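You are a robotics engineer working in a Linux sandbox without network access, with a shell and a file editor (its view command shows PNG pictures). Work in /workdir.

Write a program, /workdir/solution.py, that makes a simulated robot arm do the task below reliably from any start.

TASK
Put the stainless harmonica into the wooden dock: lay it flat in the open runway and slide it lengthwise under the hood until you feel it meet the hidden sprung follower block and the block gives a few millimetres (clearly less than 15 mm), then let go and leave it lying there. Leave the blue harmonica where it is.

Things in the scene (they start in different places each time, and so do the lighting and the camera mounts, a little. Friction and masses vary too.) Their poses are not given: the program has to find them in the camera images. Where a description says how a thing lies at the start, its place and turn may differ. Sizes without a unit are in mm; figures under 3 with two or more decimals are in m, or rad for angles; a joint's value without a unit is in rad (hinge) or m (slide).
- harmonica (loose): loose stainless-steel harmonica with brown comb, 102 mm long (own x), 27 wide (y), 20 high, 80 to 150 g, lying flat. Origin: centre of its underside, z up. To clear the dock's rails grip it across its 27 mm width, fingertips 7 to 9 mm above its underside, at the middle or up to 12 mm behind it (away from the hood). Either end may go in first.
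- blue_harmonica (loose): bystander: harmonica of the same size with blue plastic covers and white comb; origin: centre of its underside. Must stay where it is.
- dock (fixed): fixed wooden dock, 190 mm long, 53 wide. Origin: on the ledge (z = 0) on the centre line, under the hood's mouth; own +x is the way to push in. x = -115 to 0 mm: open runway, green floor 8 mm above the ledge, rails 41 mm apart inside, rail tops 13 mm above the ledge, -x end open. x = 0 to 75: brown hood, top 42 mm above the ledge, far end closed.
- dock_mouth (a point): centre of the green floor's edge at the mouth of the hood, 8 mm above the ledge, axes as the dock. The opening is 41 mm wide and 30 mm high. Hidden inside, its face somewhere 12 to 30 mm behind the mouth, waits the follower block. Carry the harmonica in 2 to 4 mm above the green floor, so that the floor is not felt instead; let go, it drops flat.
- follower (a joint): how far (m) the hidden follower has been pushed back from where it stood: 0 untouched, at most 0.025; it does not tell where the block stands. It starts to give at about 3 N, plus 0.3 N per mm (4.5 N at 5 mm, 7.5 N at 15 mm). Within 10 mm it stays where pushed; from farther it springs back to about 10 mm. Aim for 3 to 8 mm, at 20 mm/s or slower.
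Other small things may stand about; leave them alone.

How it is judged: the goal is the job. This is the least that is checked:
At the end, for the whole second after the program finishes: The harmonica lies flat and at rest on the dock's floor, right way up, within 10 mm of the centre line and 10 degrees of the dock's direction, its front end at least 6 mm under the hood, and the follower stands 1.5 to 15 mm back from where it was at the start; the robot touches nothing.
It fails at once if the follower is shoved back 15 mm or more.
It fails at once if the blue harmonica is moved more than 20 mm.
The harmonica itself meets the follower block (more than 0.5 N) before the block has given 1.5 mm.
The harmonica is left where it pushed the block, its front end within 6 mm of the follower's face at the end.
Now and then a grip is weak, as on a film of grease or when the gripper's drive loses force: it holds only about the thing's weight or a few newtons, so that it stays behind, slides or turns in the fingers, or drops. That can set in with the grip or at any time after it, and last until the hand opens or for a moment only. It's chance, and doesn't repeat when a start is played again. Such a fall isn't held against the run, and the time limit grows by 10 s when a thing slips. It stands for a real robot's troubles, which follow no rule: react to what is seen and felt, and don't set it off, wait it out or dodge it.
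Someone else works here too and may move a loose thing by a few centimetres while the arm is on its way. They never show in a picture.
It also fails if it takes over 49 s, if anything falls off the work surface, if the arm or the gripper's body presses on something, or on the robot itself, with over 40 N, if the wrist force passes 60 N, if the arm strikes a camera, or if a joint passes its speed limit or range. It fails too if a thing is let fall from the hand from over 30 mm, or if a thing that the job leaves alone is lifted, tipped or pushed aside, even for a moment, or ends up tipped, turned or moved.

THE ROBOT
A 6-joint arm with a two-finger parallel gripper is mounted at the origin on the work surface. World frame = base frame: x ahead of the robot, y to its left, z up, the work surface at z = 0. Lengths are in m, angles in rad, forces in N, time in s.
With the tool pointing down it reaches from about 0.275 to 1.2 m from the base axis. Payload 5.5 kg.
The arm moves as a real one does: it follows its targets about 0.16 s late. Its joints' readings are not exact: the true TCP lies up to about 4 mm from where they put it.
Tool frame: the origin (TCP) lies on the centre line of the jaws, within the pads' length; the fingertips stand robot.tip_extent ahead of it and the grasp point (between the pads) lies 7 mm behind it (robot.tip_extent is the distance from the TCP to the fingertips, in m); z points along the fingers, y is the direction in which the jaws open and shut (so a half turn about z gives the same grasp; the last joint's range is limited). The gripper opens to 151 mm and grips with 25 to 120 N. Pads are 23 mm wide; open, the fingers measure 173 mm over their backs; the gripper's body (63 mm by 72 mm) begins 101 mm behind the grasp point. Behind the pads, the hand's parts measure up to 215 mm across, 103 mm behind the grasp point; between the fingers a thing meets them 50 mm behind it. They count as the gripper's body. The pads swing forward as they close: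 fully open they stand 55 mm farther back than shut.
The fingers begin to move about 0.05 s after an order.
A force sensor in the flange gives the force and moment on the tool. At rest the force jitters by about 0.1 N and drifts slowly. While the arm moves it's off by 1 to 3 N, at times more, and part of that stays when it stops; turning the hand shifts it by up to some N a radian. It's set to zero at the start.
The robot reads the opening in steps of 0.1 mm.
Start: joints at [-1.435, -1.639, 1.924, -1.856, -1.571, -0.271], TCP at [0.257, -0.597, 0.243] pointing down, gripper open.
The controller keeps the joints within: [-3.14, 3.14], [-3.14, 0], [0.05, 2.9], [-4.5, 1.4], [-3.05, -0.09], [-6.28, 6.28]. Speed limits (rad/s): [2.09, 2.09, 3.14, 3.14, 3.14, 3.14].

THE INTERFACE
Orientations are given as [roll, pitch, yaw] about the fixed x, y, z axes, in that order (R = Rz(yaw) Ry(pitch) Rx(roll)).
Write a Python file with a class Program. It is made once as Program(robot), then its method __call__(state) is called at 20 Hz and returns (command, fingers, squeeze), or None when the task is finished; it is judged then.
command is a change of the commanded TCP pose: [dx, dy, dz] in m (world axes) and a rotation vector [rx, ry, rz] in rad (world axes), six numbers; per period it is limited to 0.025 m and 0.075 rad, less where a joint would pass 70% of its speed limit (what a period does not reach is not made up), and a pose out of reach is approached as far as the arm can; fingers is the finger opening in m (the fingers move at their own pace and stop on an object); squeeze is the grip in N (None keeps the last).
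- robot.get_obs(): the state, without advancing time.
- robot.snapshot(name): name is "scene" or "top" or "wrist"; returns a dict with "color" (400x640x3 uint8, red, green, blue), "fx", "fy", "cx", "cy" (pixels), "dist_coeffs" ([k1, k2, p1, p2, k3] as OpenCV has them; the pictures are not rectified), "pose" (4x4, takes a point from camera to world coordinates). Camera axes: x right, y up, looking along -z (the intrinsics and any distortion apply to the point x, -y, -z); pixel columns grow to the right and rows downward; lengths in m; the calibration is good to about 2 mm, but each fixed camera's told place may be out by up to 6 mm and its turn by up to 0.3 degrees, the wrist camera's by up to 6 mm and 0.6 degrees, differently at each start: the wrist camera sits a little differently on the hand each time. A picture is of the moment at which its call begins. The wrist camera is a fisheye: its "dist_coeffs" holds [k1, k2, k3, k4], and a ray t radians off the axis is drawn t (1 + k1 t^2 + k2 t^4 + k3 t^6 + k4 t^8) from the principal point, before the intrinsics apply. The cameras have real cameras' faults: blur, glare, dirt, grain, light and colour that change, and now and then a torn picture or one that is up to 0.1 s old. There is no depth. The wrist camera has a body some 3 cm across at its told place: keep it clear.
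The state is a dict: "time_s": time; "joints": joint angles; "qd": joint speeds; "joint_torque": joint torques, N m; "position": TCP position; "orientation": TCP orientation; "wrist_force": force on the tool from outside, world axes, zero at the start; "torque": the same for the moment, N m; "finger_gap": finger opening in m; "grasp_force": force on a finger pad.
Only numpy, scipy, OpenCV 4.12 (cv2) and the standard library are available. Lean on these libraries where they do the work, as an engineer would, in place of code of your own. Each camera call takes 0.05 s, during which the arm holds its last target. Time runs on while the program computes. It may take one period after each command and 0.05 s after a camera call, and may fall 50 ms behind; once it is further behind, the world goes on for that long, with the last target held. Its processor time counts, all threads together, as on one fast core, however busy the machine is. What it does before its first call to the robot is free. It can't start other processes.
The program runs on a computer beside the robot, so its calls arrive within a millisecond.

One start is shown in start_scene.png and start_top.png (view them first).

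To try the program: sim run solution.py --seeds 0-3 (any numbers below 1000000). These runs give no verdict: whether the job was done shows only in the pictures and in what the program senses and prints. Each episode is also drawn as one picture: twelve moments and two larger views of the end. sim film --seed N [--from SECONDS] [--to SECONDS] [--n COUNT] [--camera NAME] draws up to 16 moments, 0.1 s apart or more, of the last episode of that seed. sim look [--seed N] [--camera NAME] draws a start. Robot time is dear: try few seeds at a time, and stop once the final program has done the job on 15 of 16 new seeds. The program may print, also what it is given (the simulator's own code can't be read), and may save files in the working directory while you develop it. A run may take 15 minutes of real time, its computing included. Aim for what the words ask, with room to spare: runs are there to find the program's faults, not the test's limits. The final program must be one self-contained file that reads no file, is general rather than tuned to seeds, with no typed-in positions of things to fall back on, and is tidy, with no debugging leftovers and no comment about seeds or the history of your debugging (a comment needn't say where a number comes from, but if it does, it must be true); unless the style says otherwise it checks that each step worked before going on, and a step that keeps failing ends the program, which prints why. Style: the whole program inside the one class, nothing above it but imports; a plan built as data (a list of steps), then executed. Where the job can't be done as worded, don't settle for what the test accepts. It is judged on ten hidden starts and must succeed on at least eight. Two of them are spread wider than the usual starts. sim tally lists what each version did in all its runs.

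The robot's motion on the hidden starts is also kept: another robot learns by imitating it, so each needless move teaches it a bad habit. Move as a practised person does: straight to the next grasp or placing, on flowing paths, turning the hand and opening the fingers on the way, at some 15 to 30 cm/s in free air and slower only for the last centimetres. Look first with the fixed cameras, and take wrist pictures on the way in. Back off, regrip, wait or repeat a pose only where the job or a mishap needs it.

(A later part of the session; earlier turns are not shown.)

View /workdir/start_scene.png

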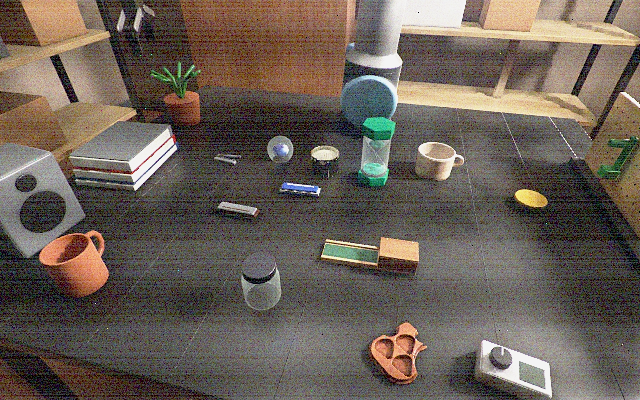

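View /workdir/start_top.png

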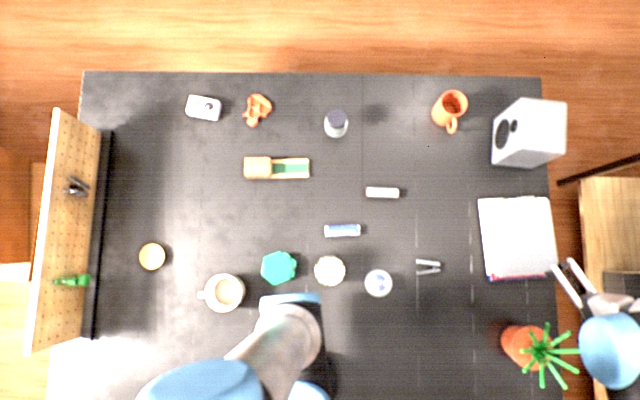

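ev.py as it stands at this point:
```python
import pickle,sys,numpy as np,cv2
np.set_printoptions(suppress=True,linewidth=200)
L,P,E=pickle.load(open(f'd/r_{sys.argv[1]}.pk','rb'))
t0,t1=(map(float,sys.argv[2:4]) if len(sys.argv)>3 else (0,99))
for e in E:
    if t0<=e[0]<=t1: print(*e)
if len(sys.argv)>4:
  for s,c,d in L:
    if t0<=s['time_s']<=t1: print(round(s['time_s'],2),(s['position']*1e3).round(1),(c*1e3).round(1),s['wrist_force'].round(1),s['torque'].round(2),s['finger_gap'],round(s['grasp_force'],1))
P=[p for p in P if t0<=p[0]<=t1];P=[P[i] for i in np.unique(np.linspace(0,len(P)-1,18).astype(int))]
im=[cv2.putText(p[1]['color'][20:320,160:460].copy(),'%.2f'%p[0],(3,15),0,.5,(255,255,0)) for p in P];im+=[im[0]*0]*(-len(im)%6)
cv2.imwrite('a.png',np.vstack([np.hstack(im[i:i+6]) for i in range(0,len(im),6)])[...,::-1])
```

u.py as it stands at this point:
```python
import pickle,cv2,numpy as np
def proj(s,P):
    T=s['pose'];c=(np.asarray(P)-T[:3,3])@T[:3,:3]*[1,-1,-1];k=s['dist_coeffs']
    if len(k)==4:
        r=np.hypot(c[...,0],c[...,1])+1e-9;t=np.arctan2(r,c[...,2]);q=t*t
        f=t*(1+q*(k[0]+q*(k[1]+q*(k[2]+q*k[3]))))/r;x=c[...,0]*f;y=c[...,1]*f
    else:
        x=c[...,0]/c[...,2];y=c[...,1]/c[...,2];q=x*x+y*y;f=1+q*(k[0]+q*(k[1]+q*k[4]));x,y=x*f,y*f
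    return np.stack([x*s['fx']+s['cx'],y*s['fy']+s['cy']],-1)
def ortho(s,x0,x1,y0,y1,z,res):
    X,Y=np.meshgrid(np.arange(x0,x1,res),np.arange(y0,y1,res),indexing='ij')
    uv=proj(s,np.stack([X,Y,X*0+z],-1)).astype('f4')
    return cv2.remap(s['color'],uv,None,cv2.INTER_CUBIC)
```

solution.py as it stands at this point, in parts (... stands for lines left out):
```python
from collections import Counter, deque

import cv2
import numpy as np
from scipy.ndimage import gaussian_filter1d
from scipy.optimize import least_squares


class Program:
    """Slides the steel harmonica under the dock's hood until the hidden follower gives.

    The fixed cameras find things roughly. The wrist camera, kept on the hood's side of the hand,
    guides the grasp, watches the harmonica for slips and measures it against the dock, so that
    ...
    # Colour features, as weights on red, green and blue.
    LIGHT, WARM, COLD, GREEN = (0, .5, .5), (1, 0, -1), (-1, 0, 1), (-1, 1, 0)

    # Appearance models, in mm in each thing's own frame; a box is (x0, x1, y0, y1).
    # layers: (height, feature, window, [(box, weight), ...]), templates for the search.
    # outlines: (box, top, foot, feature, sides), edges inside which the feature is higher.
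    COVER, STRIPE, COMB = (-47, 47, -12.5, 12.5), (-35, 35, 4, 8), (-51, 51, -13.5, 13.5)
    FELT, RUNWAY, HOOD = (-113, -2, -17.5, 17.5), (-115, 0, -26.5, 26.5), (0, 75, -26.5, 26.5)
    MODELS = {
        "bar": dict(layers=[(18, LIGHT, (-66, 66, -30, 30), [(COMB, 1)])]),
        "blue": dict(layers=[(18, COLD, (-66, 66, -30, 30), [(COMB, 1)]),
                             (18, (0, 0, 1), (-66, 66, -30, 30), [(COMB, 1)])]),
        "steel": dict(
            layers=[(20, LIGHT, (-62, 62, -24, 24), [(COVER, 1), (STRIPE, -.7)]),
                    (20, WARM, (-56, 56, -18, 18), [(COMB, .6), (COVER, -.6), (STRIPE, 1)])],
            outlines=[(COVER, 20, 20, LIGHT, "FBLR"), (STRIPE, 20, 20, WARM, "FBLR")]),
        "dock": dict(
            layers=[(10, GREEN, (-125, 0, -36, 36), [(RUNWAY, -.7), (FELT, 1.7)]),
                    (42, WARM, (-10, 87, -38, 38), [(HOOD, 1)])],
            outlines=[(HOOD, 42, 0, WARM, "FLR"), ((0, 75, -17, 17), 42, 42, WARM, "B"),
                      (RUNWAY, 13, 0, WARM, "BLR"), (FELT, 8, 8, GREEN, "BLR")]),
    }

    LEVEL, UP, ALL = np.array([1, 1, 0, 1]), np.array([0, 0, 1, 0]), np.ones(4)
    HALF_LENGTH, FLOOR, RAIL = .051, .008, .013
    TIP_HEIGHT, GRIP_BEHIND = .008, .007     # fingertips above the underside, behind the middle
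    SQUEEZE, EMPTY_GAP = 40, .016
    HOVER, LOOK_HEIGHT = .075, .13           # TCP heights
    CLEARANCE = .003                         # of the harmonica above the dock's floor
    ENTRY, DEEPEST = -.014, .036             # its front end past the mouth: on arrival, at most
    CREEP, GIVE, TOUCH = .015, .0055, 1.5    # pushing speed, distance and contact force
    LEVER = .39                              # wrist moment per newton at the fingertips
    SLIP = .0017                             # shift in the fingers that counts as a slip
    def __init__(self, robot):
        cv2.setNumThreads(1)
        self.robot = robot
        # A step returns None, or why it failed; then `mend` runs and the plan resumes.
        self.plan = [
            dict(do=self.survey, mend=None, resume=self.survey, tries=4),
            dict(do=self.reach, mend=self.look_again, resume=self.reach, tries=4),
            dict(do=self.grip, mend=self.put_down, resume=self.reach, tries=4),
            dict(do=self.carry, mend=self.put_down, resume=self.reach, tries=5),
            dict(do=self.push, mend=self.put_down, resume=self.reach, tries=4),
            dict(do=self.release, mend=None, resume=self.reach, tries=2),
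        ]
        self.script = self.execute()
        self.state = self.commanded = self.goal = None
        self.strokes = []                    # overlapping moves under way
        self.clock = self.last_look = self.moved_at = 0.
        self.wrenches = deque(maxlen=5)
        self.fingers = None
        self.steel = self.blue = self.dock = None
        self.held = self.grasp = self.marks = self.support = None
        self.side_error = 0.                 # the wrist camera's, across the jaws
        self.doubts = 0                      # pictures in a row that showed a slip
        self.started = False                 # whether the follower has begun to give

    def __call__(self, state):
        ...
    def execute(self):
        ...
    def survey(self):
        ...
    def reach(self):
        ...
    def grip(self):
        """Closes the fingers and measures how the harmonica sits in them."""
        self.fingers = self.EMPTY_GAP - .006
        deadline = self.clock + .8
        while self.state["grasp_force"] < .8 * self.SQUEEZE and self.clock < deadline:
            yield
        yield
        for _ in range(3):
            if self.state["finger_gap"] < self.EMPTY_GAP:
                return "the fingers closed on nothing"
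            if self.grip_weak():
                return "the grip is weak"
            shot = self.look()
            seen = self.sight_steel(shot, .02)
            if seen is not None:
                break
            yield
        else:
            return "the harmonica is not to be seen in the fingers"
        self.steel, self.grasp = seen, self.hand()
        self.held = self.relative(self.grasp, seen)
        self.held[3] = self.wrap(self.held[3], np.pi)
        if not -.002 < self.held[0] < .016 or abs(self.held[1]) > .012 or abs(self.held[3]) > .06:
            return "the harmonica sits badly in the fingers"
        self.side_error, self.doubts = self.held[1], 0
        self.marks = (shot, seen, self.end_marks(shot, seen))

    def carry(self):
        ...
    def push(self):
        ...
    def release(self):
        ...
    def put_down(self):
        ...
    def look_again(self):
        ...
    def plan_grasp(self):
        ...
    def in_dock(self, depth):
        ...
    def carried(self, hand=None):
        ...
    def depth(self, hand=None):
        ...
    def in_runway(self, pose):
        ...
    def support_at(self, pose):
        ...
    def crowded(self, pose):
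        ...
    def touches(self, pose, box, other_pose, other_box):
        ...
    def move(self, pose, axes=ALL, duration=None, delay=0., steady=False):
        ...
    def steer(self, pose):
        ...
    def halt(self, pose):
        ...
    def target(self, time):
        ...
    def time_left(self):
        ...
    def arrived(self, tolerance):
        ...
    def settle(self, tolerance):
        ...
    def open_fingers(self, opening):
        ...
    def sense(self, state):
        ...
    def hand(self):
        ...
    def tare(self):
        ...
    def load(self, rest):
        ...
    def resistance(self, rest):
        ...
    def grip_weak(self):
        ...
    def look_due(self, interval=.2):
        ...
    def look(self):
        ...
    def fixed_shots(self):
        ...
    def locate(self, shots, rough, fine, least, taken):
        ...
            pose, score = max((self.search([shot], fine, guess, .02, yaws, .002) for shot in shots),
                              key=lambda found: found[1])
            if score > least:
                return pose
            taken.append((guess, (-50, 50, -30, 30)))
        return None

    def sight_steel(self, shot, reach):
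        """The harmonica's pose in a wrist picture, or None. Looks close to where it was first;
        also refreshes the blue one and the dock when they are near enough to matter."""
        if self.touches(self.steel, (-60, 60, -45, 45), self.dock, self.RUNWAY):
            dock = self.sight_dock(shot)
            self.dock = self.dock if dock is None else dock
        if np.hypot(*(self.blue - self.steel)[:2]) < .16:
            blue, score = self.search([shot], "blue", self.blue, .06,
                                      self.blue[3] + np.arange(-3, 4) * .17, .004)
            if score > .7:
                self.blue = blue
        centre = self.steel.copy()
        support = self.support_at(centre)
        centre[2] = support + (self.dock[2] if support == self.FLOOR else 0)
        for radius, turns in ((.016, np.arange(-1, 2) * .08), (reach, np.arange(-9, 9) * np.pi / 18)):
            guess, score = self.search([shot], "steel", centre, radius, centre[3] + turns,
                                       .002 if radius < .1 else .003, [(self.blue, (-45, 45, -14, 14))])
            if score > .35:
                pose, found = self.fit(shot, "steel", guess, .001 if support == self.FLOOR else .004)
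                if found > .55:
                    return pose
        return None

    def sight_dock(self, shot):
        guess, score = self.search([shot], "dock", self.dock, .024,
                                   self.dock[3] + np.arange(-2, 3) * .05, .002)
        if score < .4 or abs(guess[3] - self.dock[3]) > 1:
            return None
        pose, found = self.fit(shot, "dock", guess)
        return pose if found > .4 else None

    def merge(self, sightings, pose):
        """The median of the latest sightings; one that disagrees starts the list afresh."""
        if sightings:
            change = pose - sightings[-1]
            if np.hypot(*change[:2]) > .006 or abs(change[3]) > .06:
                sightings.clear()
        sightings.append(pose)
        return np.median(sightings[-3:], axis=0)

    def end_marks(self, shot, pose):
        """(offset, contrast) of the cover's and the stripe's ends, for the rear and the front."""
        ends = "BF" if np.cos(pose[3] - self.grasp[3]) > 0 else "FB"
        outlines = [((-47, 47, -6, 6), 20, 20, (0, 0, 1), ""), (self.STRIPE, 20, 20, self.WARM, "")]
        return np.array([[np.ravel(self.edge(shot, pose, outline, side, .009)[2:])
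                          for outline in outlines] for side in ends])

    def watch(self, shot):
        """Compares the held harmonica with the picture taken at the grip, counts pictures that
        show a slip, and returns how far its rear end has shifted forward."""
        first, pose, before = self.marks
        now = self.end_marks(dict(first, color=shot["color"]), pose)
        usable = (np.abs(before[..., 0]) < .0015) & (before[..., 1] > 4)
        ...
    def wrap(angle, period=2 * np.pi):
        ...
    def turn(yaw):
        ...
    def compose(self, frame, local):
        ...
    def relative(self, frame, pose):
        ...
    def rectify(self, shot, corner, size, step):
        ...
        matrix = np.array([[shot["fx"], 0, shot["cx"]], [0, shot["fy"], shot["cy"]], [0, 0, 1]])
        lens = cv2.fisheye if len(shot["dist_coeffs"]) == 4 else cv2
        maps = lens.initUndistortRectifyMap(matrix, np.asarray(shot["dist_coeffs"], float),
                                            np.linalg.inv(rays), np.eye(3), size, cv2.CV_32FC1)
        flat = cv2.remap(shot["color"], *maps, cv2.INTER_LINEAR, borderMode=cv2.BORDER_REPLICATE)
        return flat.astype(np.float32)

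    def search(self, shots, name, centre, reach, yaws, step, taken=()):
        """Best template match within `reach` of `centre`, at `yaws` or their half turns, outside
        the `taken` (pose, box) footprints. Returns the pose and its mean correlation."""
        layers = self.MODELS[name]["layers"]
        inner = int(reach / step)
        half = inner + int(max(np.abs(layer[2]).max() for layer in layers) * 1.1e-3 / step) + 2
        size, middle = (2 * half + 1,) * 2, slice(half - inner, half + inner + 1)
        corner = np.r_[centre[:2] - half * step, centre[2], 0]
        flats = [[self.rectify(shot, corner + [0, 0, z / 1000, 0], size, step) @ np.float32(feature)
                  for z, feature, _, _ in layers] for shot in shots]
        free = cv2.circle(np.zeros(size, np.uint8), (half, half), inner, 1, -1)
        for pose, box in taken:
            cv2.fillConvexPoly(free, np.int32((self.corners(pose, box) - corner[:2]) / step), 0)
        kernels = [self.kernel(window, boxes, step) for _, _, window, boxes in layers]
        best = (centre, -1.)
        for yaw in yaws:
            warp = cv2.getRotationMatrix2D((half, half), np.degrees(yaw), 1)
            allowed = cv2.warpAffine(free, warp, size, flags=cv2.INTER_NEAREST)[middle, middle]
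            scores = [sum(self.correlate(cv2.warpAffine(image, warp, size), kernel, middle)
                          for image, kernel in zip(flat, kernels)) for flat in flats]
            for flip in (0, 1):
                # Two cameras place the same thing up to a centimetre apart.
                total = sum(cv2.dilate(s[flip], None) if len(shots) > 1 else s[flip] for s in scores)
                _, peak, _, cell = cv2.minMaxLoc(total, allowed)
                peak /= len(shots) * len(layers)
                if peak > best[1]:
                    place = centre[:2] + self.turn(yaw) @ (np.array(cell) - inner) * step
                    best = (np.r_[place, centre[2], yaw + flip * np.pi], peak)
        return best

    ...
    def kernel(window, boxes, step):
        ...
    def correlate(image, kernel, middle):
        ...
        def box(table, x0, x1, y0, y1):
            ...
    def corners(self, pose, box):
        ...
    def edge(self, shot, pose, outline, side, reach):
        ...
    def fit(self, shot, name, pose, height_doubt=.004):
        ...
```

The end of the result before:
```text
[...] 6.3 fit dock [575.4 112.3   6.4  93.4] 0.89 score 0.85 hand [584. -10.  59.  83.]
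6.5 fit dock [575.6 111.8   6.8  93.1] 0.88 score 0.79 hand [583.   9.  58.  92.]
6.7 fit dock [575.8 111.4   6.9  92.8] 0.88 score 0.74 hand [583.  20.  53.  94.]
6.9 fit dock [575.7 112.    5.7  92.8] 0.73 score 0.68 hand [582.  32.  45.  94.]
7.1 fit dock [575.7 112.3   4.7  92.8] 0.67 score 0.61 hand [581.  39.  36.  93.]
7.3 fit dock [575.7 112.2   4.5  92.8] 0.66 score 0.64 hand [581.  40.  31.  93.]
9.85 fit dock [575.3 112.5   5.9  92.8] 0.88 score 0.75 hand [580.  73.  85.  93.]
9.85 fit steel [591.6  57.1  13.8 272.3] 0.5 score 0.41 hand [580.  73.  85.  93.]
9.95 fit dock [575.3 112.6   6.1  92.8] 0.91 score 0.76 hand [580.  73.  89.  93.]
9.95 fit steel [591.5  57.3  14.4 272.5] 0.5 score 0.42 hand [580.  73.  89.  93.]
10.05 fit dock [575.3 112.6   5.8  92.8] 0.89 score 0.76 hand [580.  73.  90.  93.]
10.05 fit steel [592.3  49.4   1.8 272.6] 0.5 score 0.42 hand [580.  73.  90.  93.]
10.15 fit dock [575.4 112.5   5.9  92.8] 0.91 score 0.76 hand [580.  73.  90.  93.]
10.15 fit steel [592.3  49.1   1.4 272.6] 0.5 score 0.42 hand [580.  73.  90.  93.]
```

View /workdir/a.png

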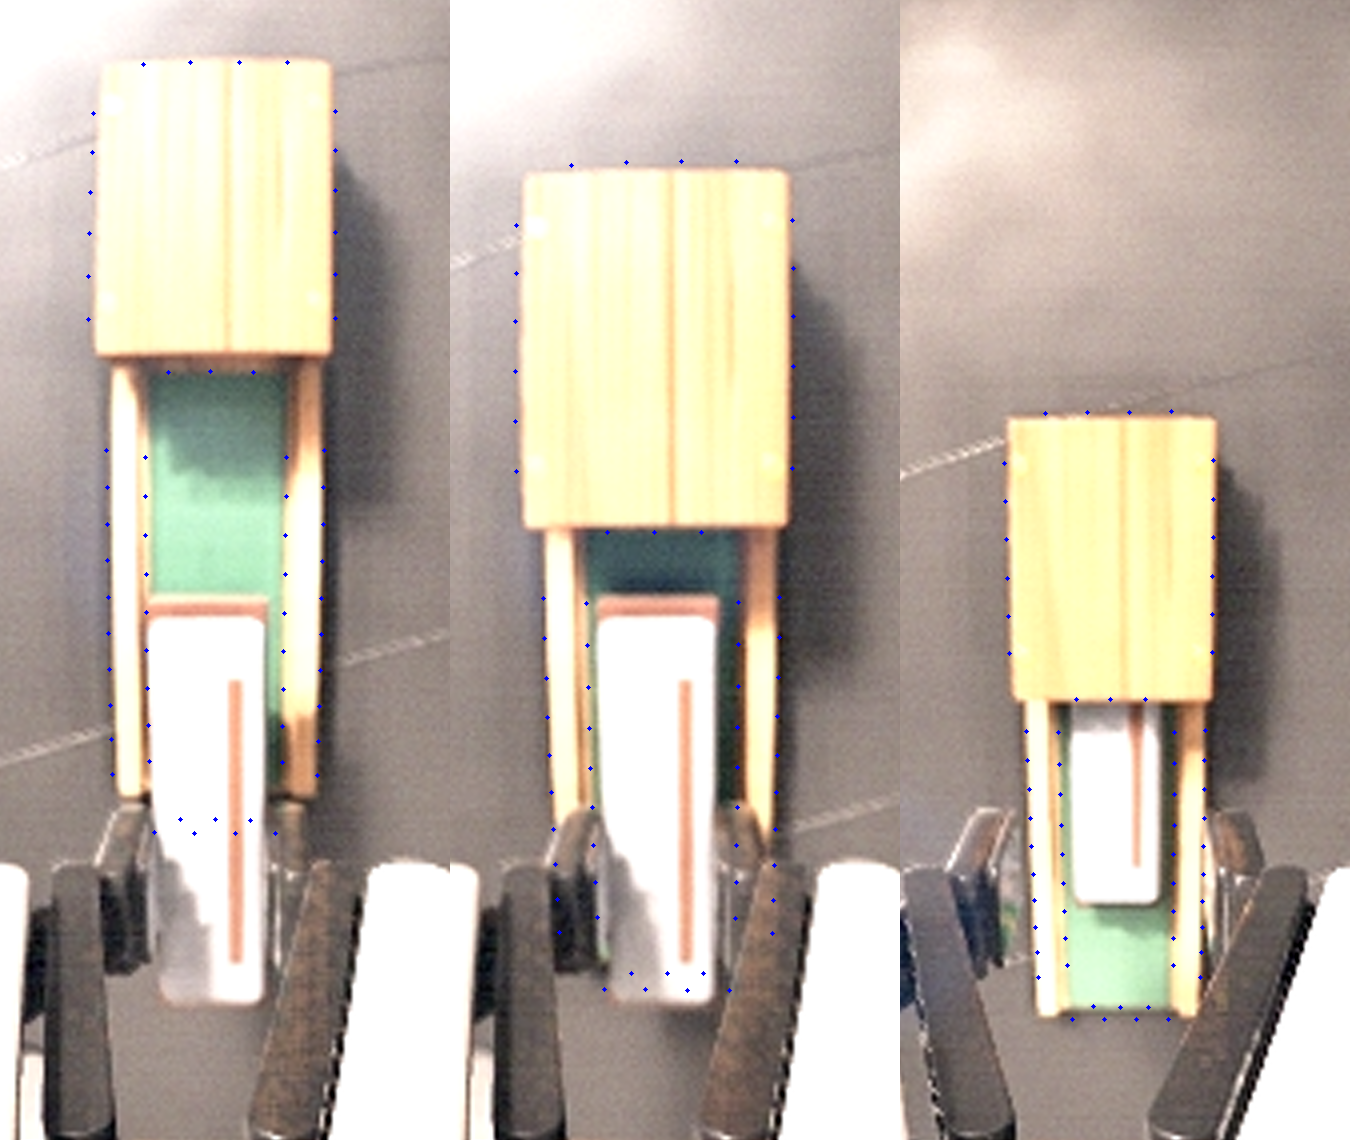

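```bash
cd /workdir; python3 ev.py 50f679 11.8 15 x | cut -c1-150; sim film --seed 0 --from 11.5 --to 15 --n 8 --camera scene
```

View /workdir/a.png

```text
11.9 fit dock [519.8 251.9  12.6  73.7] 0.7 score 0.69 hand [491. 195.  76.  75.]
11.9 fit steel [490.6 197.9   8.3  74.5] 0.65 score 0.52 hand [491. 195.  76.  75.]
12.1 fit dock [519.7 251.8  12.5  73.6] 0.62 score 0.69 hand [490. 194.  65.  74.]
12.1 fit steel [490.7 198.1   7.8  74.2] 0.59 score 0.57 hand [490. 194.  65.  74.]
12.3 fit dock [519.9 251.6  11.3  73.7] 0.67 score 0.71 hand [490. 192.  51.  74.]
12.3 fit steel [491.2 198.9   9.   73.8] 0.65 score 0.51 hand [490. 192.  51.  74.]
13.6 fit dock [519.6 252.9   9.1  74.4] 0.56 score 0.64 hand [483. 170. 129.  74.]
13.6 fit steel [491.7 200.2  24.4  73.5] 0.71 score 0.53 hand [483. 170. 129.  74.]
13.8 fit dock [519.5 253.    8.9  74.3] 0.56 score 0.63 hand [483. 172. 130.  74.]
13.8 fit steel [490.6 197.9  15.6  73.8] 0.56 score 0.53 hand [483. 172. 130.  74.]
14.0 fit dock [519.4 253.3   9.7  74.5] 0.59 score 0.65 hand [487. 184. 127.  74.]
14.0 fit steel [491.3 199.8  19.9  73.9] 0.68 score 0.54 hand [487. 184. 127.  74.]
14.2 fit dock [519.5 253.4   8.8  74.2] 0.52 score 0.67 hand [489. 191. 111.  74.]
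14.2 fit steel [490.6 198.4  12.7  74.2] 0.56 score 0.53 hand [489. 191. 111.  74.]
14.4 fit dock [520.1 252.8   7.3  73.5] 0.58 score 0.68 hand [490. 192.  81.  74.]
14.4 fit steel [490.9 198.8  11.   74. ] 0.59 score 0.55 hand [490. 192.  81.  74.]
14.6 fit dock [519.8 251.8  11.3  73.7] 0.66 score 0.7 hand [489. 192.  53.  74.]
14.6 fit steel [491.1 198.9   9.5  74.3] 0.62 score 0.53 hand [489. 192.  53.  74.]
11.8 [491.5 195.3  79.5] [ 490.8  194.3   71.4 1299.4] [-5.6 -9.9  0.6] [-0.33  0.18  0.11] 0.048 0.0
11.85 [491.4 195.1  77.7] [ 490.3  193.4   65.6 1297.5] [ -6.3 -10.8   0.5] [-0.33  0.21  0.12] 0.048 0.0
11.95 [491.  194.6  73.8] [ 490.1  193.1   62.1 1297.5] [ -5.  -10.4  -0.1] [-0.31  0.22  0.11] 0.048 0.0
12.0 [490.9 194.3  71.6] [ 489.9  192.9   58.4 1297.9] [ -5.8 -10.8   0.3] [-0.31  0.19  0.1 ] 0.048 0.0
12.05 [490.7 193.9  68.6] [ 489.6  192.3   50.5 1298.5] [ -6.5 -10.   -0.5] [-0.32  0.21  0.1 ] 0.048 0.0
12.15 [490.1 193.2  62.2] [ 489.4  191.9   46.6 1298. ] [ -5.5 -10.5   0. ] [-0.35  0.26  0.12] 0.048 0.0
12.2 [490.1 193.   58.9] [ 489.2  191.6   42.9 1297.1] [ -5.9 -10.4   1.7] [-0.32  0.19  0.12] 0.048 0.0
12.25 [490.  192.6  54.9] [ 489.   191.3   36.3 1295.2] [-6.5 -8.9  0.4] [-0.33  0.25  0.14] 0.048 0.0
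12.35 [489.3 192.   47.3] [ 489.   191.3   33.7 1294.8] [-6.3 -9.6  0.2] [-0.33  0.31  0.12] 0.048 0.0
12.4 [489.3 191.8  44. ] [ 489.   191.3   31.7 1294.8] [-7.2 -9.9 -0.3] [-0.35  0.2   0.1 ] 0.048 0.0
12.45 [489.2 191.6  40.4] [ 489.   191.3   30.4 1294.8] [ -7.2 -10.    0.4] [-0.33  0.21  0.11] 0.048 0.0
12.5 [489.1 191.5  37.1] [ 489.   191.3   30.  1294.8] [-5.7 -9.4 -0.2] [-0.35  0.19  0.1 ] 0.048 0.0
12.55 [489.7 191.3  35. ] [ 489.   191.3   31.  1294.8] [ -8.  -16.5  33.1] [-3.22  0.04 -0.08] 0.048 16.2
12.6 [491.5 190.8  34.5] [ 489.   191.3   33.9 1294.8] [ -5.  -20.6  36.8] [-4.82 -1.02 -0.18] 0.048 18.4
12.65 [492.5 190.5  34.3] [ 489.   191.3   38.5 1294.8] [ -4. -22.  35.] [-5.18 -1.59 -0.21] 0.048 17.9
12.7 [492.5 190.5  34.5] [ 489.   191.3   44.4 1294.8] [ -4.7 -19.6  26. ] [-4.09 -1.04 -0.13] 0.048 13.5
12.75 [491.4 190.8  35.5] [ 489.   191.3   51.4 1294.8] [ -7.4 -13.    9.7] [-1.47  0.21  0.04] 0.048 4.8
12.8 [489.7 191.2  37.3] [ 489.   191.3   59.4 1294.8] [-6.7 -9.5 -2.4] [-0.28  0.32  0.11] 0.048 0.0
12.85 [488.9 191.3  41.2] [ 489.   191.3   67.9 1294.8] [ -7.2 -10.2  -1.5] [-0.32  0.25  0.14] 0.048 0.0
12.9 [488.8 191.3  46.8] [ 489.   191.3   76.7 1294.8] [ -6.6 -10.3  -2. ] [-0.34  0.22  0.13] 0.048 0.0
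12.95 [488.9 191.3  53.5] [ 488.9  190.9   85.7 1294.8] [ -6.2 -11.3  -0.6] [-0.36  0.2   0.12] 0.048 0.0
13.0 [489.  191.3  61.2] [ 488.3  189.    94.5 1294.8] [ -5.8 -10.8  -0.6] [-0.29  0.19  0.11] 0.048 0.0
13.05 [489.1 191.2  69.3] [ 487.4  185.8  102.8 1294.8] [ -5.8 -10.4  -0.5] [-0.27  0.17  0.11] 0.048 0.0
13.1 [489.  190.7  77.9] [ 486.2  181.9  110.5 1294.8] [-5.7 -8.4 -1.5] [-0.21  0.17  0.12] 0.048 0.0
13.15 [488.7 189.4  86.5] [ 485.   177.8  117.3 1294.8] [-4.8 -9.7 -0.8] [-0.21  0.14  0.1 ] 0.048 0.0
13.2 [488.1 187.1  94.9] [ 483.9  174.   122.9 1294.8] [-6.3 -9.7  0.3] [-0.25  0.2   0.1 ] 0.048 0.0
13.25 [487.3 184.2 102.9] [ 483.   171.   127.  1294.8] [-6.3 -9.5 -0.5] [-0.29  0.2   0.13] 0.048 0.0
13.3 [486.3 180.8 110.2] [ 482.6  169.4  129.4 1294.8] [ -5.3 -10.3  -0.7] [-0.31  0.22  0.12] 0.048 0.0
13.35 [485.4 177.4 116.5] [ 482.5  169.3  130.  1294.8] [ -5.3 -10.4   0.9] [-0.38  0.22  0.12] 0.048 0.0
13.4 [484.5 174.4 121.6] [ 482.5  169.3  130.  1294.8] [ -6.8 -10.4   0.4] [-0.43  0.28  0.11] 0.048 0.0
13.45 [483.8 172.2 125.2] [ 482.5  169.3  130.  1294.8] [-7.  -9.6  1.6] [-0.43  0.25  0.12] 0.048 0.0
13.5 [483.4 170.9 127.5] [ 482.5  169.3  130.  1294.8] [-6.7 -9.9  0.2] [-0.38  0.25  0.09] 0.048 0.0
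13.55 [483.1 170.1 128.7] [ 482.8  170.2  130.  1294.4] [-6.4 -9.6 -0.2] [-0.36  0.21  0.12] 0.048 0.0
13.65 [482.7 169.5 129.7] [ 483.6  172.7  130.  1293.2] [ -6.3 -10.7  -0.8] [-0.41  0.21  0.14] 0.048 0.0
13.7 [482.7 169.7 129.9] [ 484.7  176.3  130.  1291.5] [ -6.1 -11.   -0.7] [-0.42  0.24  0.11] 0.048 0.0
13.75 [482.9 170.4 129.9] [ 487.3  184.6  128.8 1287.6] [ -6.2 -10.9  -0.5] [-0.47  0.22  0.13] 0.048 0.0
13.85 [483.9 173.7 130. ] [ 488.4  188.3  126.3 1286.2] [ -7.2 -11.2   0.6] [-0.49  0.3   0.11] 0.048 0.0
13.9 [484.8 176.5 129.7] [ 489.2  191.1  122.6 1285.3] [ -7.9 -11.4   0.5] [-0.44  0.3   0.13] 0.048 0.0
13.95 [486.1 180.4 129. ] [ 489.4  192.3  112.3 1285.9] [ -8.2 -10.4   1.2] [-0.31  0.25  0.12] 0.048 0.0
14.05 [488.1 187.1 125.4] [ 489.3  192.1  105.4 1286.8] [-7.  -9.1  0.8] [-0.2   0.24  0.12] 0.048 0.0
14.1 [489.  189.1 122.3] [ 489.3  192.    97.5 1287.7] [-6.5 -9.4  3.2] [-0.26  0.15  0.13] 0.048 0.0
14.15 [489.4 190.5 117.1] [ 489.2  192.    80.5 1289. ] [-6.4 -8.5  0.9] [-0.26  0.19  0.13] 0.048 0.0
14.25 [489.3 191.6 105. ] [ 489.2  192.    72.  1289.2] [ -6.4 -10.1   0.5] [-0.29  0.33  0.11] 0.048 0.0
14.3 [489.7 191.9  98.4] [ 489.1  192.    64.1 1289.3] [-6.  -9.6  2.5] [-0.31  0.16  0.11] 0.048 0.0
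14.35 [489.8 192.   89.7] [ 489.1  191.8   51.  1289.7] [-5.6 -9.7  0.2] [-0.31  0.17  0.11] 0.048 0.0
14.45 [489.1 191.9  73.4] [ 489.1  191.8   46.6 1290. ] [-7.2 -9.9 -0.9] [-0.33  0.34  0.12] 0.048 0.0
14.5 [489.4 191.9  66.6] [ 489.1  191.9   42.9 1290.3] [-5.8 -9.   1.7] [-0.3   0.16  0.12] 0.048 0.0
14.55 [489.3 191.9  59.4] [ 489.1  192.    36.3 1291.1] [ -6.1 -10.3  -1. ] [-0.33  0.22  0.14] 0.048 0.0
14.65 [488.9 191.8  48.5] [ 489.2  192.    33.7 1291.9] [ -6.7 -10.4  -0.8] [-0.32  0.26  0.11] 0.048 0.0
14.7 [489.1 191.9  44.6] [ 489.2  192.    31.7 1292.7] [ -6.2 -10.2  -0.1] [-0.33  0.21  0.12] 0.048 0.0
14.75 [489.1 191.9  40.7] [ 489.2  192.    30.4 1293.6] [ -6.4 -10.6  -0.3] [-0.34  0.19  0.11] 0.048 0.0
14.8 [489.1 192.   37.3] [ 489.2  192.    30.  1294.2] [ -6.3 -10.5   0.2] [-0.33  0.22  0.11] 0.048 0.0
14.85 [489.7 191.8  35.1] [ 489.2  192.    31.  1294.2] [ -9.2 -18.4  33.4] [-3.67  0.3  -0.12] 0.048 16.9
14.9 [491.7 191.3  34.6] [ 489.2  192.    33.9 1294.2] [ -6.8 -23.3  37.9] [-5.51 -0.71 -0.23] 0.048 19.2
14.95 [492.7 191.   34.4] [ 489.2  192.    38.5 1294.2] [ -5.  -23.9  36.3] [-5.91 -1.35 -0.29] 0.048 18.7
15.0 [492.7 191.2  34.6] [ 489.2  192.    44.4 1294.2] [ -5.2 -19.   26. ] [-3.88 -1.04 -0.13] 0.048 13.6
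picture: /workdir/pics/part_1_0.png
```

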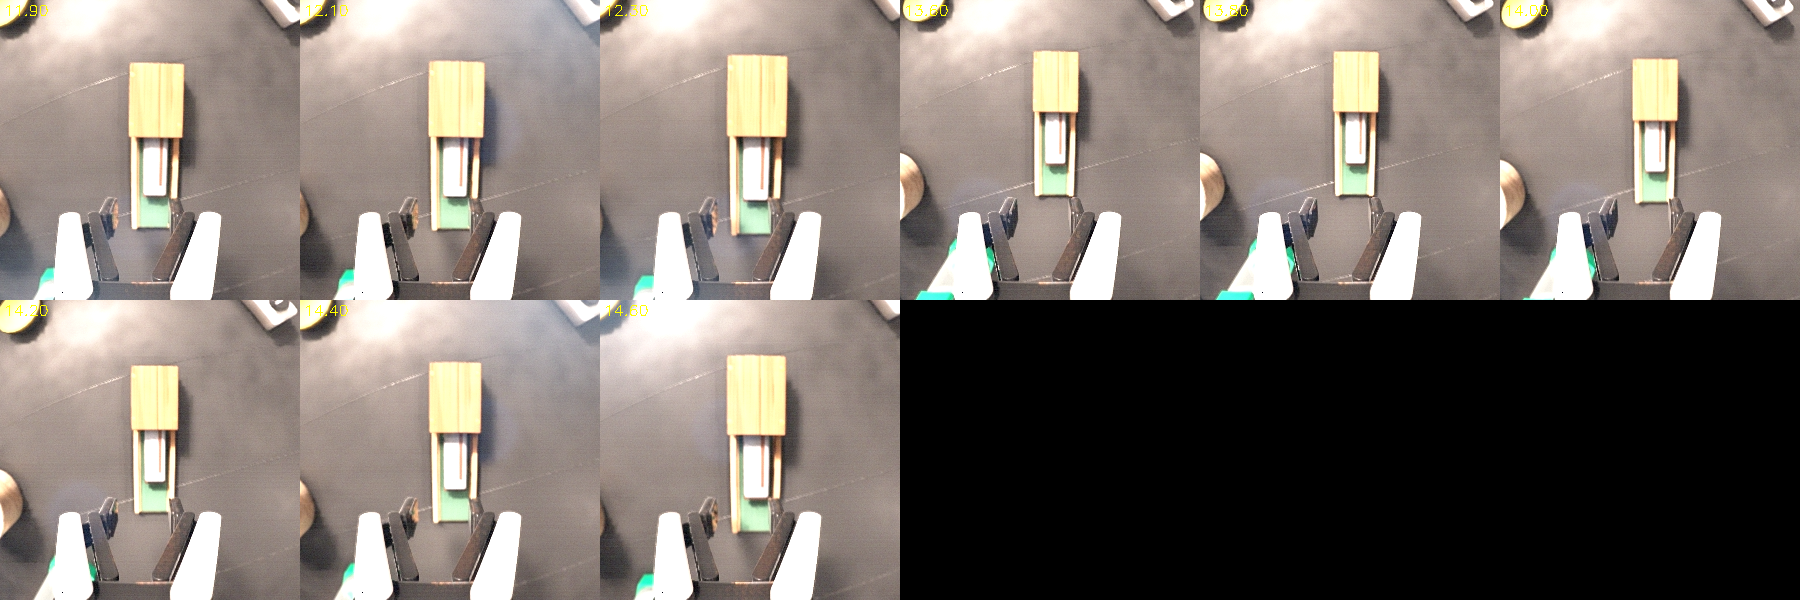

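```bash
cd /workdir; cat > ed.py <<'E'
def edit(pairs,f='solution.py'):
    s=open(f).read()
    for a,b in pairs:
        if isinstance(a,tuple):
            i=s.index(a[0]);j=s.index(a[1],i) if a[1] else len(s);s=s[:i]+b+s[j:]
        else:
            assert s.count(a)==1,(s.count(a),a);s=s.replace(a,b)
    open(f,'w').write(s)
E
python3 - <<'E'
from ed import edit
edit([
('''        "dock": dict(
''','''        # The rear half alone, as it shows in the runway, with the stripe on either side.
        "rear, stripe left": dict(
            layers=[(20, (0, 0, 1), (-62, 5, -16, 16), [(REAR, 1), (REAR_LEFT, -1)]),
                    (20, (1, -1, 0), (-62, 5, -16, 16), [(REAR, 1), (REAR_LEFT, 1)])],
            outlines=[(REAR, 20, 20, (0, 0, 1), "BLR"), (REAR_LEFT, 20, 20, WARM, "BLR")]),
        "rear, stripe right": dict(
            layers=[(20, (0, 0, 1), (-62, 5, -16, 16), [(REAR, 1), (REAR_RIGHT, -1)]),
                    (20, (1, -1, 0), (-62, 5, -16, 16), [(REAR, 1), (REAR_RIGHT, 1)])],
            outlines=[(REAR, 20, 20, (0, 0, 1), "BLR"), (REAR_RIGHT, 20, 20, WARM, "BLR")]),
        "dock": dict(
'''),
("    FELT, RUNWAY,","    REAR, REAR_LEFT, REAR_RIGHT = (-47, 5, -12.5, 12.5), (-35, 5, 4, 8), (-35, 5, -8, -4)\n    FELT, RUNWAY,"),
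('42, 42, WARM, "B")','42, 8, WARM, "B")'),
(("    def search(","        layers = self.MODELS"),'''    def search(self, shots, name, centre, reach, yaws, step, taken=(), flips=(0, 1)):
        """Best template match within `reach` of `centre`, at `yaws` plus `flips` half turns,
        outside the `taken` (pose, box) footprints. Returns the pose and its mean correlation."""
'''),
("            for flip in (0, 1):","            for flip in flips:"),
(("    def fit(",None),'''    def fit(self, shot, name, pose, height_doubt):
        """Fits the model's edges to the picture; blur and glare may swell or shrink each feature's
        outlines. Returns the pose and the share of the edges found."""
        outlines = self.MODELS[name]["outlines"]
        features = list(dict.fromkeys(outline[3] for outline in outlines))
        prior = np.diag([.05, .05, .001 / height_doubt, .002] + [.5] * len(features))
        first, pose = pose, pose.copy()
        for reach, scale in ((.005, .0015), (.0035, .0006)):
            rows, seen, strong = [], [], []
            for outline in outlines:
                swell = [float(feature == outline[3]) for feature in features]
                for side in outline[4]:
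                    places, normal, offset, contrast = self.edge(shot, pose, outline, side, reach)
                    arm, sight = places[:, :2] - pose[:2], places - shot["pose"][:3, 3]
                    rows.append(np.c_[np.tile(normal, (len(arm), 1)),
                                      -sight[:, :2] @ normal / sight[:, 2],
                                      arm @ [normal[1], -normal[0]], np.tile(swell, (len(arm), 1))])
                    seen.append(offset)
                    strong.append(contrast > 5)
            strong = np.concatenate(strong)
            a = np.vstack([np.vstack(rows)[strong], prior])
            b = np.r_[np.concatenate(seen)[strong], prior[:, :4] @ (first - pose)]
            count = strong.sum()
            change = np.zeros(len(prior))
            for _ in range(8):
                # Cauchy weights on the edges; the priors keep their full weight.
                weight = 1 / np.sqrt(1 + ((a @ change - b) / scale) ** 2)
                weight[count:] = 1
                change = np.linalg.lstsq(a * weight[:, None], b * weight, rcond=None)[0]
            pose += change[:4]
        return pose, np.sum(np.abs(a @ change - b)[:count] < .0009) / len(strong)
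'''),
("from scipy.optimize import least_squares\n",""),
(("    def sight_steel(","    def merge("),'''    def sight_steel(self, shot, reach):
        """The harmonica's pose in a wrist picture, or None. Looks close to where it was first;
        also refreshes the blue one and the dock when they are near enough to matter."""
        if self.touches(self.steel, (-60, 60, -45, 45), self.dock, self.RUNWAY):
            dock = self.sight_dock(shot)
            self.dock = self.dock if dock is None else dock
        if np.hypot(*(self.blue - self.steel)[:2]) < .16:
            blue, score = self.search([shot], "blue", self.blue, .06,
                                      self.blue[3] + np.arange(-3, 4) * .17, .004)
            if score > .7:
                self.blue = blue
        centre = self.steel.copy()
        centre[2] = self.level + self.support_at(centre)
        if self.in_runway(centre):
            pose = self.sight_in_runway(shot, centre, min(reach, .04))
            if pose is not None or self.relative(self.dock, centre)[0] > -self.HALF_LENGTH:
                return pose
        for radius, turns in ((.016, np.arange(-1, 2) * .08), (reach, np.arange(-9, 9) * np.pi / 18)):
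            guess, score = self.search([shot], "steel", centre, radius, centre[3] + turns,
                                       .002 if radius < .1 else .003, [(self.blue, (-45, 45, -14, 14))])
            if score > .4:
                pose, found = self.fit(shot, "steel", guess, .005)
                if found > .6 and score + found > 1.3:
                    return pose
        return None

    def sight_in_runway(self, shot, centre, reach):
        yaws = self.dock[3] + np.array([-.06, 0, .06])
        beside = [(self.dock, (-200, 100, 10, 100)), (self.dock, (-200, 100, -100, -10))]
        (guess, score), name, flip = max(
            ((self.search([shot], name, centre, reach, yaws, .002, beside, flips=(0,)), name, flip)
             for flip, name in enumerate(("rear, stripe left", "rear, stripe right"))),
            key=lambda option: option[0][1])
        if score < .4:
            return None
        pose, found = self.fit(shot, name, guess, .001)
        return pose + [0, 0, 0, flip * np.pi] if found > .5 else None

    def sight_dock(self, shot):
        centre = np.r_[self.dock[:2], self.level, self.dock[3]]
        guess, score = self.search([shot], "dock", centre, .026, centre[3] + np.arange(-2, 3) * .05,
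                                   .002, flips=(0,))
        if score < .4:
            return None
        pose, found = self.fit(shot, "dock", guess, .001)
        return pose if found > .4 else None

'''),
("        self.doubts = 0                      #","        self.level = 0.                      # the table's height as the wrist camera sees it\n        self.doubts = 0                      #"),
("        self.side_error, self.doubts = self.held[1], 0\n","        if self.marks is None:\n            self.level = seen[2] - self.support\n        self.side_error, self.doubts = self.held[1], 0\n"),
])
E
cat > off.py <<'E'
from u import *
import sys,time
from solution import Program
np.set_printoptions(precision=1,suppress=True,linewidth=200)
class Q(Program):
    def fit(s,sh,n,*a):
        r=super().fit(sh,n,*a);s.o+=f' | {n} {r[0]*[1e3,1e3,1e3,57.3]} f{r[1]:.2f}';return r
    def search(s,sh,n,*a,**k):
        r=super().search(sh,n,*a,**k)
        if n!='blue':s.o+=f' s{r[1]:.2f}'
        return r
for k,tg,tr in (('50f679',3.6,10.5),('31f6d8',4.1,9.9),('0f7f7d',3.7,9.8)):
    L,P,E=pickle.load(open(f'd/r_{k}.pk','rb'));p=Q(None);p.blue=np.array([2.,2,0,0])
    f=[e for e in E if e[1]=='fit' and e[2]=='steel' and abs(e[0]-tg)<.06][0];p.steel=f[3]/[1e3,1e3,1e3,57.3];p.dock=L[30][2].copy()
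    for t,s in P:
        p.o='';t0=time.process_time()
        if t<tg+.01:
            r=p.sight_steel(s,.07)
            if t>tg-.01:p.level=r[2]
        elif 5.3<t<7.4:
            r=p.sight_dock(s);p.dock=p.dock if r is None else r
        elif 7.4<t<12.4:
            p.steel=p.compose(p.dock,np.array([-.035,0,0,0]));r=p.sight_steel(s,.03)
            if r is not None:p.o+=f' rel {p.relative(p.dock,r)*[1e3,1e3,1e3,57.3]}'
        if p.o:print(round(t,2),p.o,round(time.process_time()-t0,2))
E
OPENBLAS_NUM_THREADS=1 python3 off.py
```

```text
1.55  s0.52 | steel [ 533.7 -208.5   -1.6  162.5] f0.76 s0.52 | steel [ 533.7 -208.5   -1.6  162.5] f0.76 0.13
1.75  s0.59 | steel [ 532.8 -209.1   -2.1  162.7] f0.82 0.03
1.95  s0.63 | steel [ 531.7 -210.5   -1.8  162.8] f0.91 0.03
2.15  s0.69 | steel [ 530.9 -211.8   -1.1  162.6] f1.00 0.03
2.35  s0.76 | steel [ 530.4 -212.7    0.2  162.5] f1.00 0.03
2.55  s0.77 | steel [ 530.5 -213.2    1.   162.3] f1.00 0.03
2.75  s0.78 | steel [ 530.1 -213.6    0.8  162.1] f0.94 0.03
3.6  s0.71 | steel [ 530.6 -213.6    0.6  162.6] f0.82 0.02
5.4  s0.40 | dock [519.1 243.2   0.6  73.5] f0.58 0.04
5.6  s0.46 | dock [519.1 254.4   0.9  73.8] f0.64 0.05
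5.8  s0.53 | dock [520.  253.8   0.3  73.6] f0.83 0.05
6.0  s0.53 | dock [520.1 253.6   0.4  73.5] f0.83 0.04
6.2  s0.53 | dock [520.1 253.4   0.5  73.5] f0.84 0.04
6.4  s0.56 | dock [520.3 254.2   0.6  73.5] f0.83 0.06
6.6  s0.57 | dock [520.2 253.4   0.7  73.7] f0.70 0.05
6.8  s0.55 | dock [520.1 253.    0.7  73.7] f0.77 0.06
7.0  s0.51 | dock [520.2 252.8   0.6  73.7] f0.75 0.05
7.3  s0.51 | dock [520.3 253.    0.5  73.7] f0.75 0.05
7.6  s0.54 | dock [520.2 252.5   1.   73.9] f0.72 s0.29 s0.52 | rear, stripe right [504.3 196.2   8.6  73.3] f0.82 rel [-58.5  -0.4   7.6 179.5] 0.09
7.9  s0.55 | dock [520.2 252.4   1.1  73.8] f0.62 s0.47 s0.65 | rear, stripe right [507.6 207.4   8.6  73.2] f0.71 rel [-46.7  -0.5   7.5 179.5] 0.09
8.2  s0.56 | dock [520.1 252.2   1.   73.6] f0.72 s0.49 s0.66 | rear, stripe right [509.  212.5   8.6  73.5] f0.76 rel [-41.2  -0.6   7.6 179.9] 0.09
8.5  s0.59 | dock [520.2 252.2   1.1  74. ] f0.66 s0.49 s0.66 | rear, stripe right [510.5 217.2   8.6  72.8] f0.76 rel [-36.3  -0.4   7.5 178.9] 0.09
8.8  s0.59 | dock [520.3 252.    1.1  74.1] f0.64 s0.48 s0.64 | rear, stripe right [511.7 221.    8.6  72.9] f0.76 rel [-32.2  -0.2   7.5 178.8] 0.09
9.1  s0.60 | dock [520.3 251.9   0.9  74.3] f0.59 s0.48 s0.62 | rear, stripe right [512.9 225.7   8.6  73.4] f0.76 rel [-27.3   0.    7.7 179.2] 0.09
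9.25  s0.59 | dock [520.2 252.    1.1  74.1] f0.62 s0.48 s0.62 | rear, stripe right [513.5 227.6   8.6  73.2] f0.71 rel [-25.3  -0.3   7.5 179.1] 0.1
9.7  s0.61 | dock [520.3 251.8   1.1  74.3] f0.62 s0.48 s0.63 | rear, stripe right [514.8 232.3   8.6  73.2] f0.71 rel [-20.2   0.    7.5 178.9] 0.09
10.6  s0.63 | dock [519.3 252.2   0.6  73.5] f0.81 s0.55 s0.74 | rear, stripe right [514.3 233.2   8.6  73.4] f1.00 rel [-19.6  -0.6   8.  179.9] 0.11
10.7  s0.65 | dock [519.3 252.2   0.7  73.5] f0.83 s0.58 s0.76 | rear, stripe right [514.3 233.3   8.6  73.4] f1.00 rel [-19.5  -0.5   8.  180. ] 0.09
10.8  s0.65 | dock [519.3 252.2   0.7  73.5] f0.83 s0.57 s0.75 | rear, stripe right [514.4 233.2   8.6  73. ] f1.00 rel [-19.6  -0.7   7.9 179.6] 0.08
10.9  s0.65 | dock [519.4 252.2   0.6  73.4] f0.81 s0.56 s0.75 | rear, stripe right [514.4 233.2   8.6  73.2] f1.00 rel [-19.6  -0.7   8.  179.8] 0.09
11.1  s0.65 | dock [519.5 252.3   0.4  73.5] f0.81 s0.57 s0.73 | rear, stripe right [514.5 233.3   8.6  73.2] f1.00 rel [-19.6  -0.7   8.2 179.6] 0.1
11.3  s0.63 | dock [519.4 252.1   0.6  73.6] f0.83 s0.57 s0.74 | rear, stripe right [514.5 233.1   8.6  72.9] f1.00 rel [-19.6  -0.6   8.  179.3] 0.1
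11.5  s0.64 | dock [519.4 252.2   0.5  73.5] f0.80 s0.55 s0.72 | rear, stripe right [514.6 233.2   8.6  73. ] f1.00 rel [-19.5  -0.7   8.1 179.6] 0.11
11.7  s0.64 | dock [520.  252.6   0.4  73.6] f0.84 s0.57 s0.77 | rear, stripe right [514.6 233.2   8.6  73.4] f1.00 rel [-20.1  -0.3   8.2 179.8] 0.1
11.9  s0.66 | dock [520.  252.7   0.4  73.6] f0.86 s0.55 s0.76 | rear, stripe right [514.8 233.2   8.6  73. ] f1.00 rel [-20.2  -0.5   8.2 179.4] 0.11
12.1  s0.65 | dock [520.  252.5   0.6  73.5] f0.84 s0.57 s0.78 | rear, stripe right [514.8 233.3   8.6  73.2] f1.00 rel [-19.9  -0.5   8.  179.7] 0.11
12.3  s0.67 | dock [520.1 252.3   0.6  73.5] f0.80 s0.53 s0.75 | rear, stripe right [515.  233.3   8.6  73.3] f0.94 rel [-19.8  -0.5   8.1 179.7] 0.12
1.85  s0.33 s0.65 | steel [ 652.4 -283.4    0.4  433. ] f0.88 0.08
2.05  s0.37 s0.70 | steel [ 652.7 -284.8    1.1  433. ] f0.97 0.07
2.25  s0.40 | steel [ 653.  -285.3    0.7  432.8] f0.97 0.02
2.45  s0.70 | steel [ 669.9 -294.7   -0.7  432.8] f0.97 0.02
2.65  s0.74 | steel [ 670.2 -295.3    0.2  432.5] f1.00 0.02
2.85  s0.73 | steel [ 670.1 -295.4   -1.3  432.4] f1.00 0.03
3.05  s0.74 | steel [ 670.  -295.3   -1.2  432.5] f1.00 0.03
3.25  s0.73 | steel [ 670.  -295.2   -0.7  432.5] f0.97 0.02
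4.1  s0.70 | steel [ 670.3 -295.3    0.2  432.6] f0.91 0.03
5.5  s0.85 | dock [477.4  66.9   0.3  76.1] f0.70 0.04
5.7  s0.90 | dock [477.5  66.7   0.4  76.2] f0.83 0.04
5.9  s0.88 | dock [478.2  66.9   0.4  76.4] f0.80 0.04
6.1  s0.78 | dock [478.9  67.1   0.2  76.2] f0.83 0.04
6.3  s0.71 | dock [478.9  66.9   0.2  76. ] f0.86 0.05
6.5  s0.64 | dock [478.7  66.7   0.3  75.9] f0.75 0.04
6.7  s0.60 | dock [478.6  66.6   0.2  76. ] f0.70 0.04
7.0  s0.61 | dock [478.5  66.6   0.1  76. ] f0.66 0.04
7.3  s0.55 | dock [478.5  66.9  -0.2  76. ] f0.66 0.05
7.6  s0.55 | dock [478.4  66.8  -0.2  76. ] f0.64 s0.82 s0.57 | rear, stripe left [467.9  23.3   8.2  76.8] f1.00 rel [-44.7  -0.4   8.4   0.8] 0.07
7.9  s0.55 | dock [478.4  67.   -0.4  76. ] f0.66 s0.82 s0.58 | rear, stripe left [469.1  27.9   8.2  76.8] f1.00 rel [-40.2  -0.4   8.7   0.7] 0.08
8.2  s0.56 | dock [478.3  66.8  -0.4  76. ] f0.64 s0.82 s0.58 | rear, stripe left [470.1  32.4   8.3  77. ] f1.00 rel [-35.4  -0.4   8.7   1. ] 0.09
8.5  s0.56 | dock [478.3  66.9  -0.3  76. ] f0.59 s0.82 s0.58 | rear, stripe left [471.3  36.7   8.2  76.8] f1.00 rel [-31.   -0.5   8.5   0.8] 0.09
8.65  s0.54 | dock [478.3  66.8  -0.3  76. ] f0.59 s0.82 s0.59 | rear, stripe left [471.7  38.7   8.2  77. ] f1.00 rel [-28.9  -0.4   8.5   1. ] 0.09
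9.1  s0.55 | dock [478.2  66.9  -0.4  76. ] f0.55 s0.81 s0.58 | rear, stripe left [472.8  43.4   8.3  77.1] f1.00 rel [-24.1  -0.4   8.6   1.2] 0.09
10.0  s0.72 | dock [478.5  67.2  -0.5  75.9] f0.89 s0.83 s0.61 | rear, stripe left [473.2  44.8   8.2  76.2] f1.00 rel [-23.   -0.3   8.7   0.3] 0.08
10.1  s0.72 | dock [478.5  66.9  -0.4  75.9] f0.89 s0.83 s0.62 | rear, stripe left [473.4  44.9   8.2  75.9] f1.00 rel [-22.6  -0.4   8.6  -0. ] 0.09
10.2  s0.72 | dock [478.6  67.   -0.5  75.9] f0.89 s0.84 s0.62 | rear, stripe left [473.4  44.9   8.2  75.9] f1.00 rel [-22.7  -0.4   8.7  -0.1] 0.1
10.3  s0.72 | dock [478.6  66.9  -0.4  75.9] f0.89 s0.84 s0.62 | rear, stripe left [473.4  44.9   8.2  76.1] f1.00 rel [-22.6  -0.3   8.7   0.2] 0.09
1.65  s0.68 | steel [ 573.1 -231.5    2.3  323.6] f0.82 0.03
1.85  s0.70 | steel [ 573.3 -229.3   -2.7  323.1] f0.94 0.03
2.05  s0.72 | steel [ 572.1 -229.8   -3.   323.2] f1.00 0.03
2.25  s0.72 | steel [ 571.1 -230.7   -2.7  323. ] f0.97 0.03
2.45  s0.81 | steel [ 570.6 -231.4   -2.1  322.9] f1.00 0.04
2.65  s0.83 | steel [ 570.6 -232.1   -0.1  322.7] f1.00 0.03
2.85  s0.83 | steel [ 570.1 -232.1   -0.6  322.4] f1.00 0.04
3.7  s0.73 | steel [ 572.1 -231.     0.5  322.6] f0.88 0.04
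5.5  s0.86 | dock [574.8 114.2   0.9  93.5] f0.72 0.07
5.7  s0.89 | dock [574.7 113.5   1.1  93.4] f0.80 0.07
5.9  s0.90 | dock [574.7 113.7   1.4  93.3] f0.80 0.06
6.1  s0.89 | dock [574.6 113.8   1.   93.3] f0.81 0.07
6.3  s0.85 | dock [574.7 113.4   0.9  93.4] f0.89 0.07
6.5  s0.79 | dock [575.1 113.    0.6  93.1] f0.89 0.07
6.7  s0.75 | dock [575.3 113.5   0.4  92.9] f0.89 0.06
6.9  s0.69 | dock [575.4 112.9   0.6  92.8] f0.77 0.05
7.1  s0.62 | dock [575.4 112.8   0.7  92.8] f0.67 0.05
7.3  s0.63 | dock [575.4 112.7   0.6  92.8] f0.67 0.06
7.6  s0.62 | dock [575.4 112.7   0.7  92.8] f0.67 s0.75 s0.47 | rear, stripe left [578.7  48.3   8.5  93.2] f1.00 rel [-64.5  -0.2   7.9   0.3] 0.09
7.9  s0.56 | dock [575.4 112.4   1.1  92.9] f0.61 s0.78 s0.53 | rear, stripe left [578.1  61.5   8.5  93.1] f1.00 rel [-51.   -0.2   7.4   0.2] 0.09
8.2  s0.56 | dock [575.3 112.3   1.1  92.9] f0.66 s0.81 s0.58 | rear, stripe left [577.7  68.9   8.5  93.2] f1.00 rel [-43.5  -0.2   7.5   0.3] 0.1
8.5  s0.56 | dock [575.3 112.3   1.1  92.9] f0.66 s0.81 s0.58 | rear, stripe left [577.5  73.3   8.5  93.3] f1.00 rel [-39.   -0.2   7.5   0.4] 0.09
8.95  s0.57 | dock [575.4 112.3   0.9  92.9] f0.61 s0.80 s0.58 | rear, stripe left [577.3  78.2   8.5  93. ] f1.00 rel [-34.2  -0.2   7.6   0.1] 0.1
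9.85  s0.74 | dock [575.1 112.1   1.   92.9] f0.91 s0.85 s0.63 | rear, stripe left [577.4  79.2   8.5  93.3] f1.00 rel [-33.   -0.7   7.5   0.4] 0.09
9.95  s0.75 | dock [575.  112.3   0.8  92.9] f0.95 s0.86 s0.64 | rear, stripe left [577.3  79.4   8.5  93.4] f1.00 rel [-33.   -0.7   7.7   0.5] 0.08
10.05  s0.75 | dock [575.1 112.1   1.   92.9] f0.94 s0.87 s0.65 | rear, stripe left [577.3  79.3   8.5  93.3] f1.00 rel [-32.9  -0.6   7.5   0.5] 0.09
10.15  s0.75 | dock [575.2 112.1   1.1  92.9] f0.92 s0.87 s0.65 | rear, stripe left [577.4  79.3   8.5  93.4] f1.00 rel [-32.9  -0.6   7.4   0.5] 0.09
```

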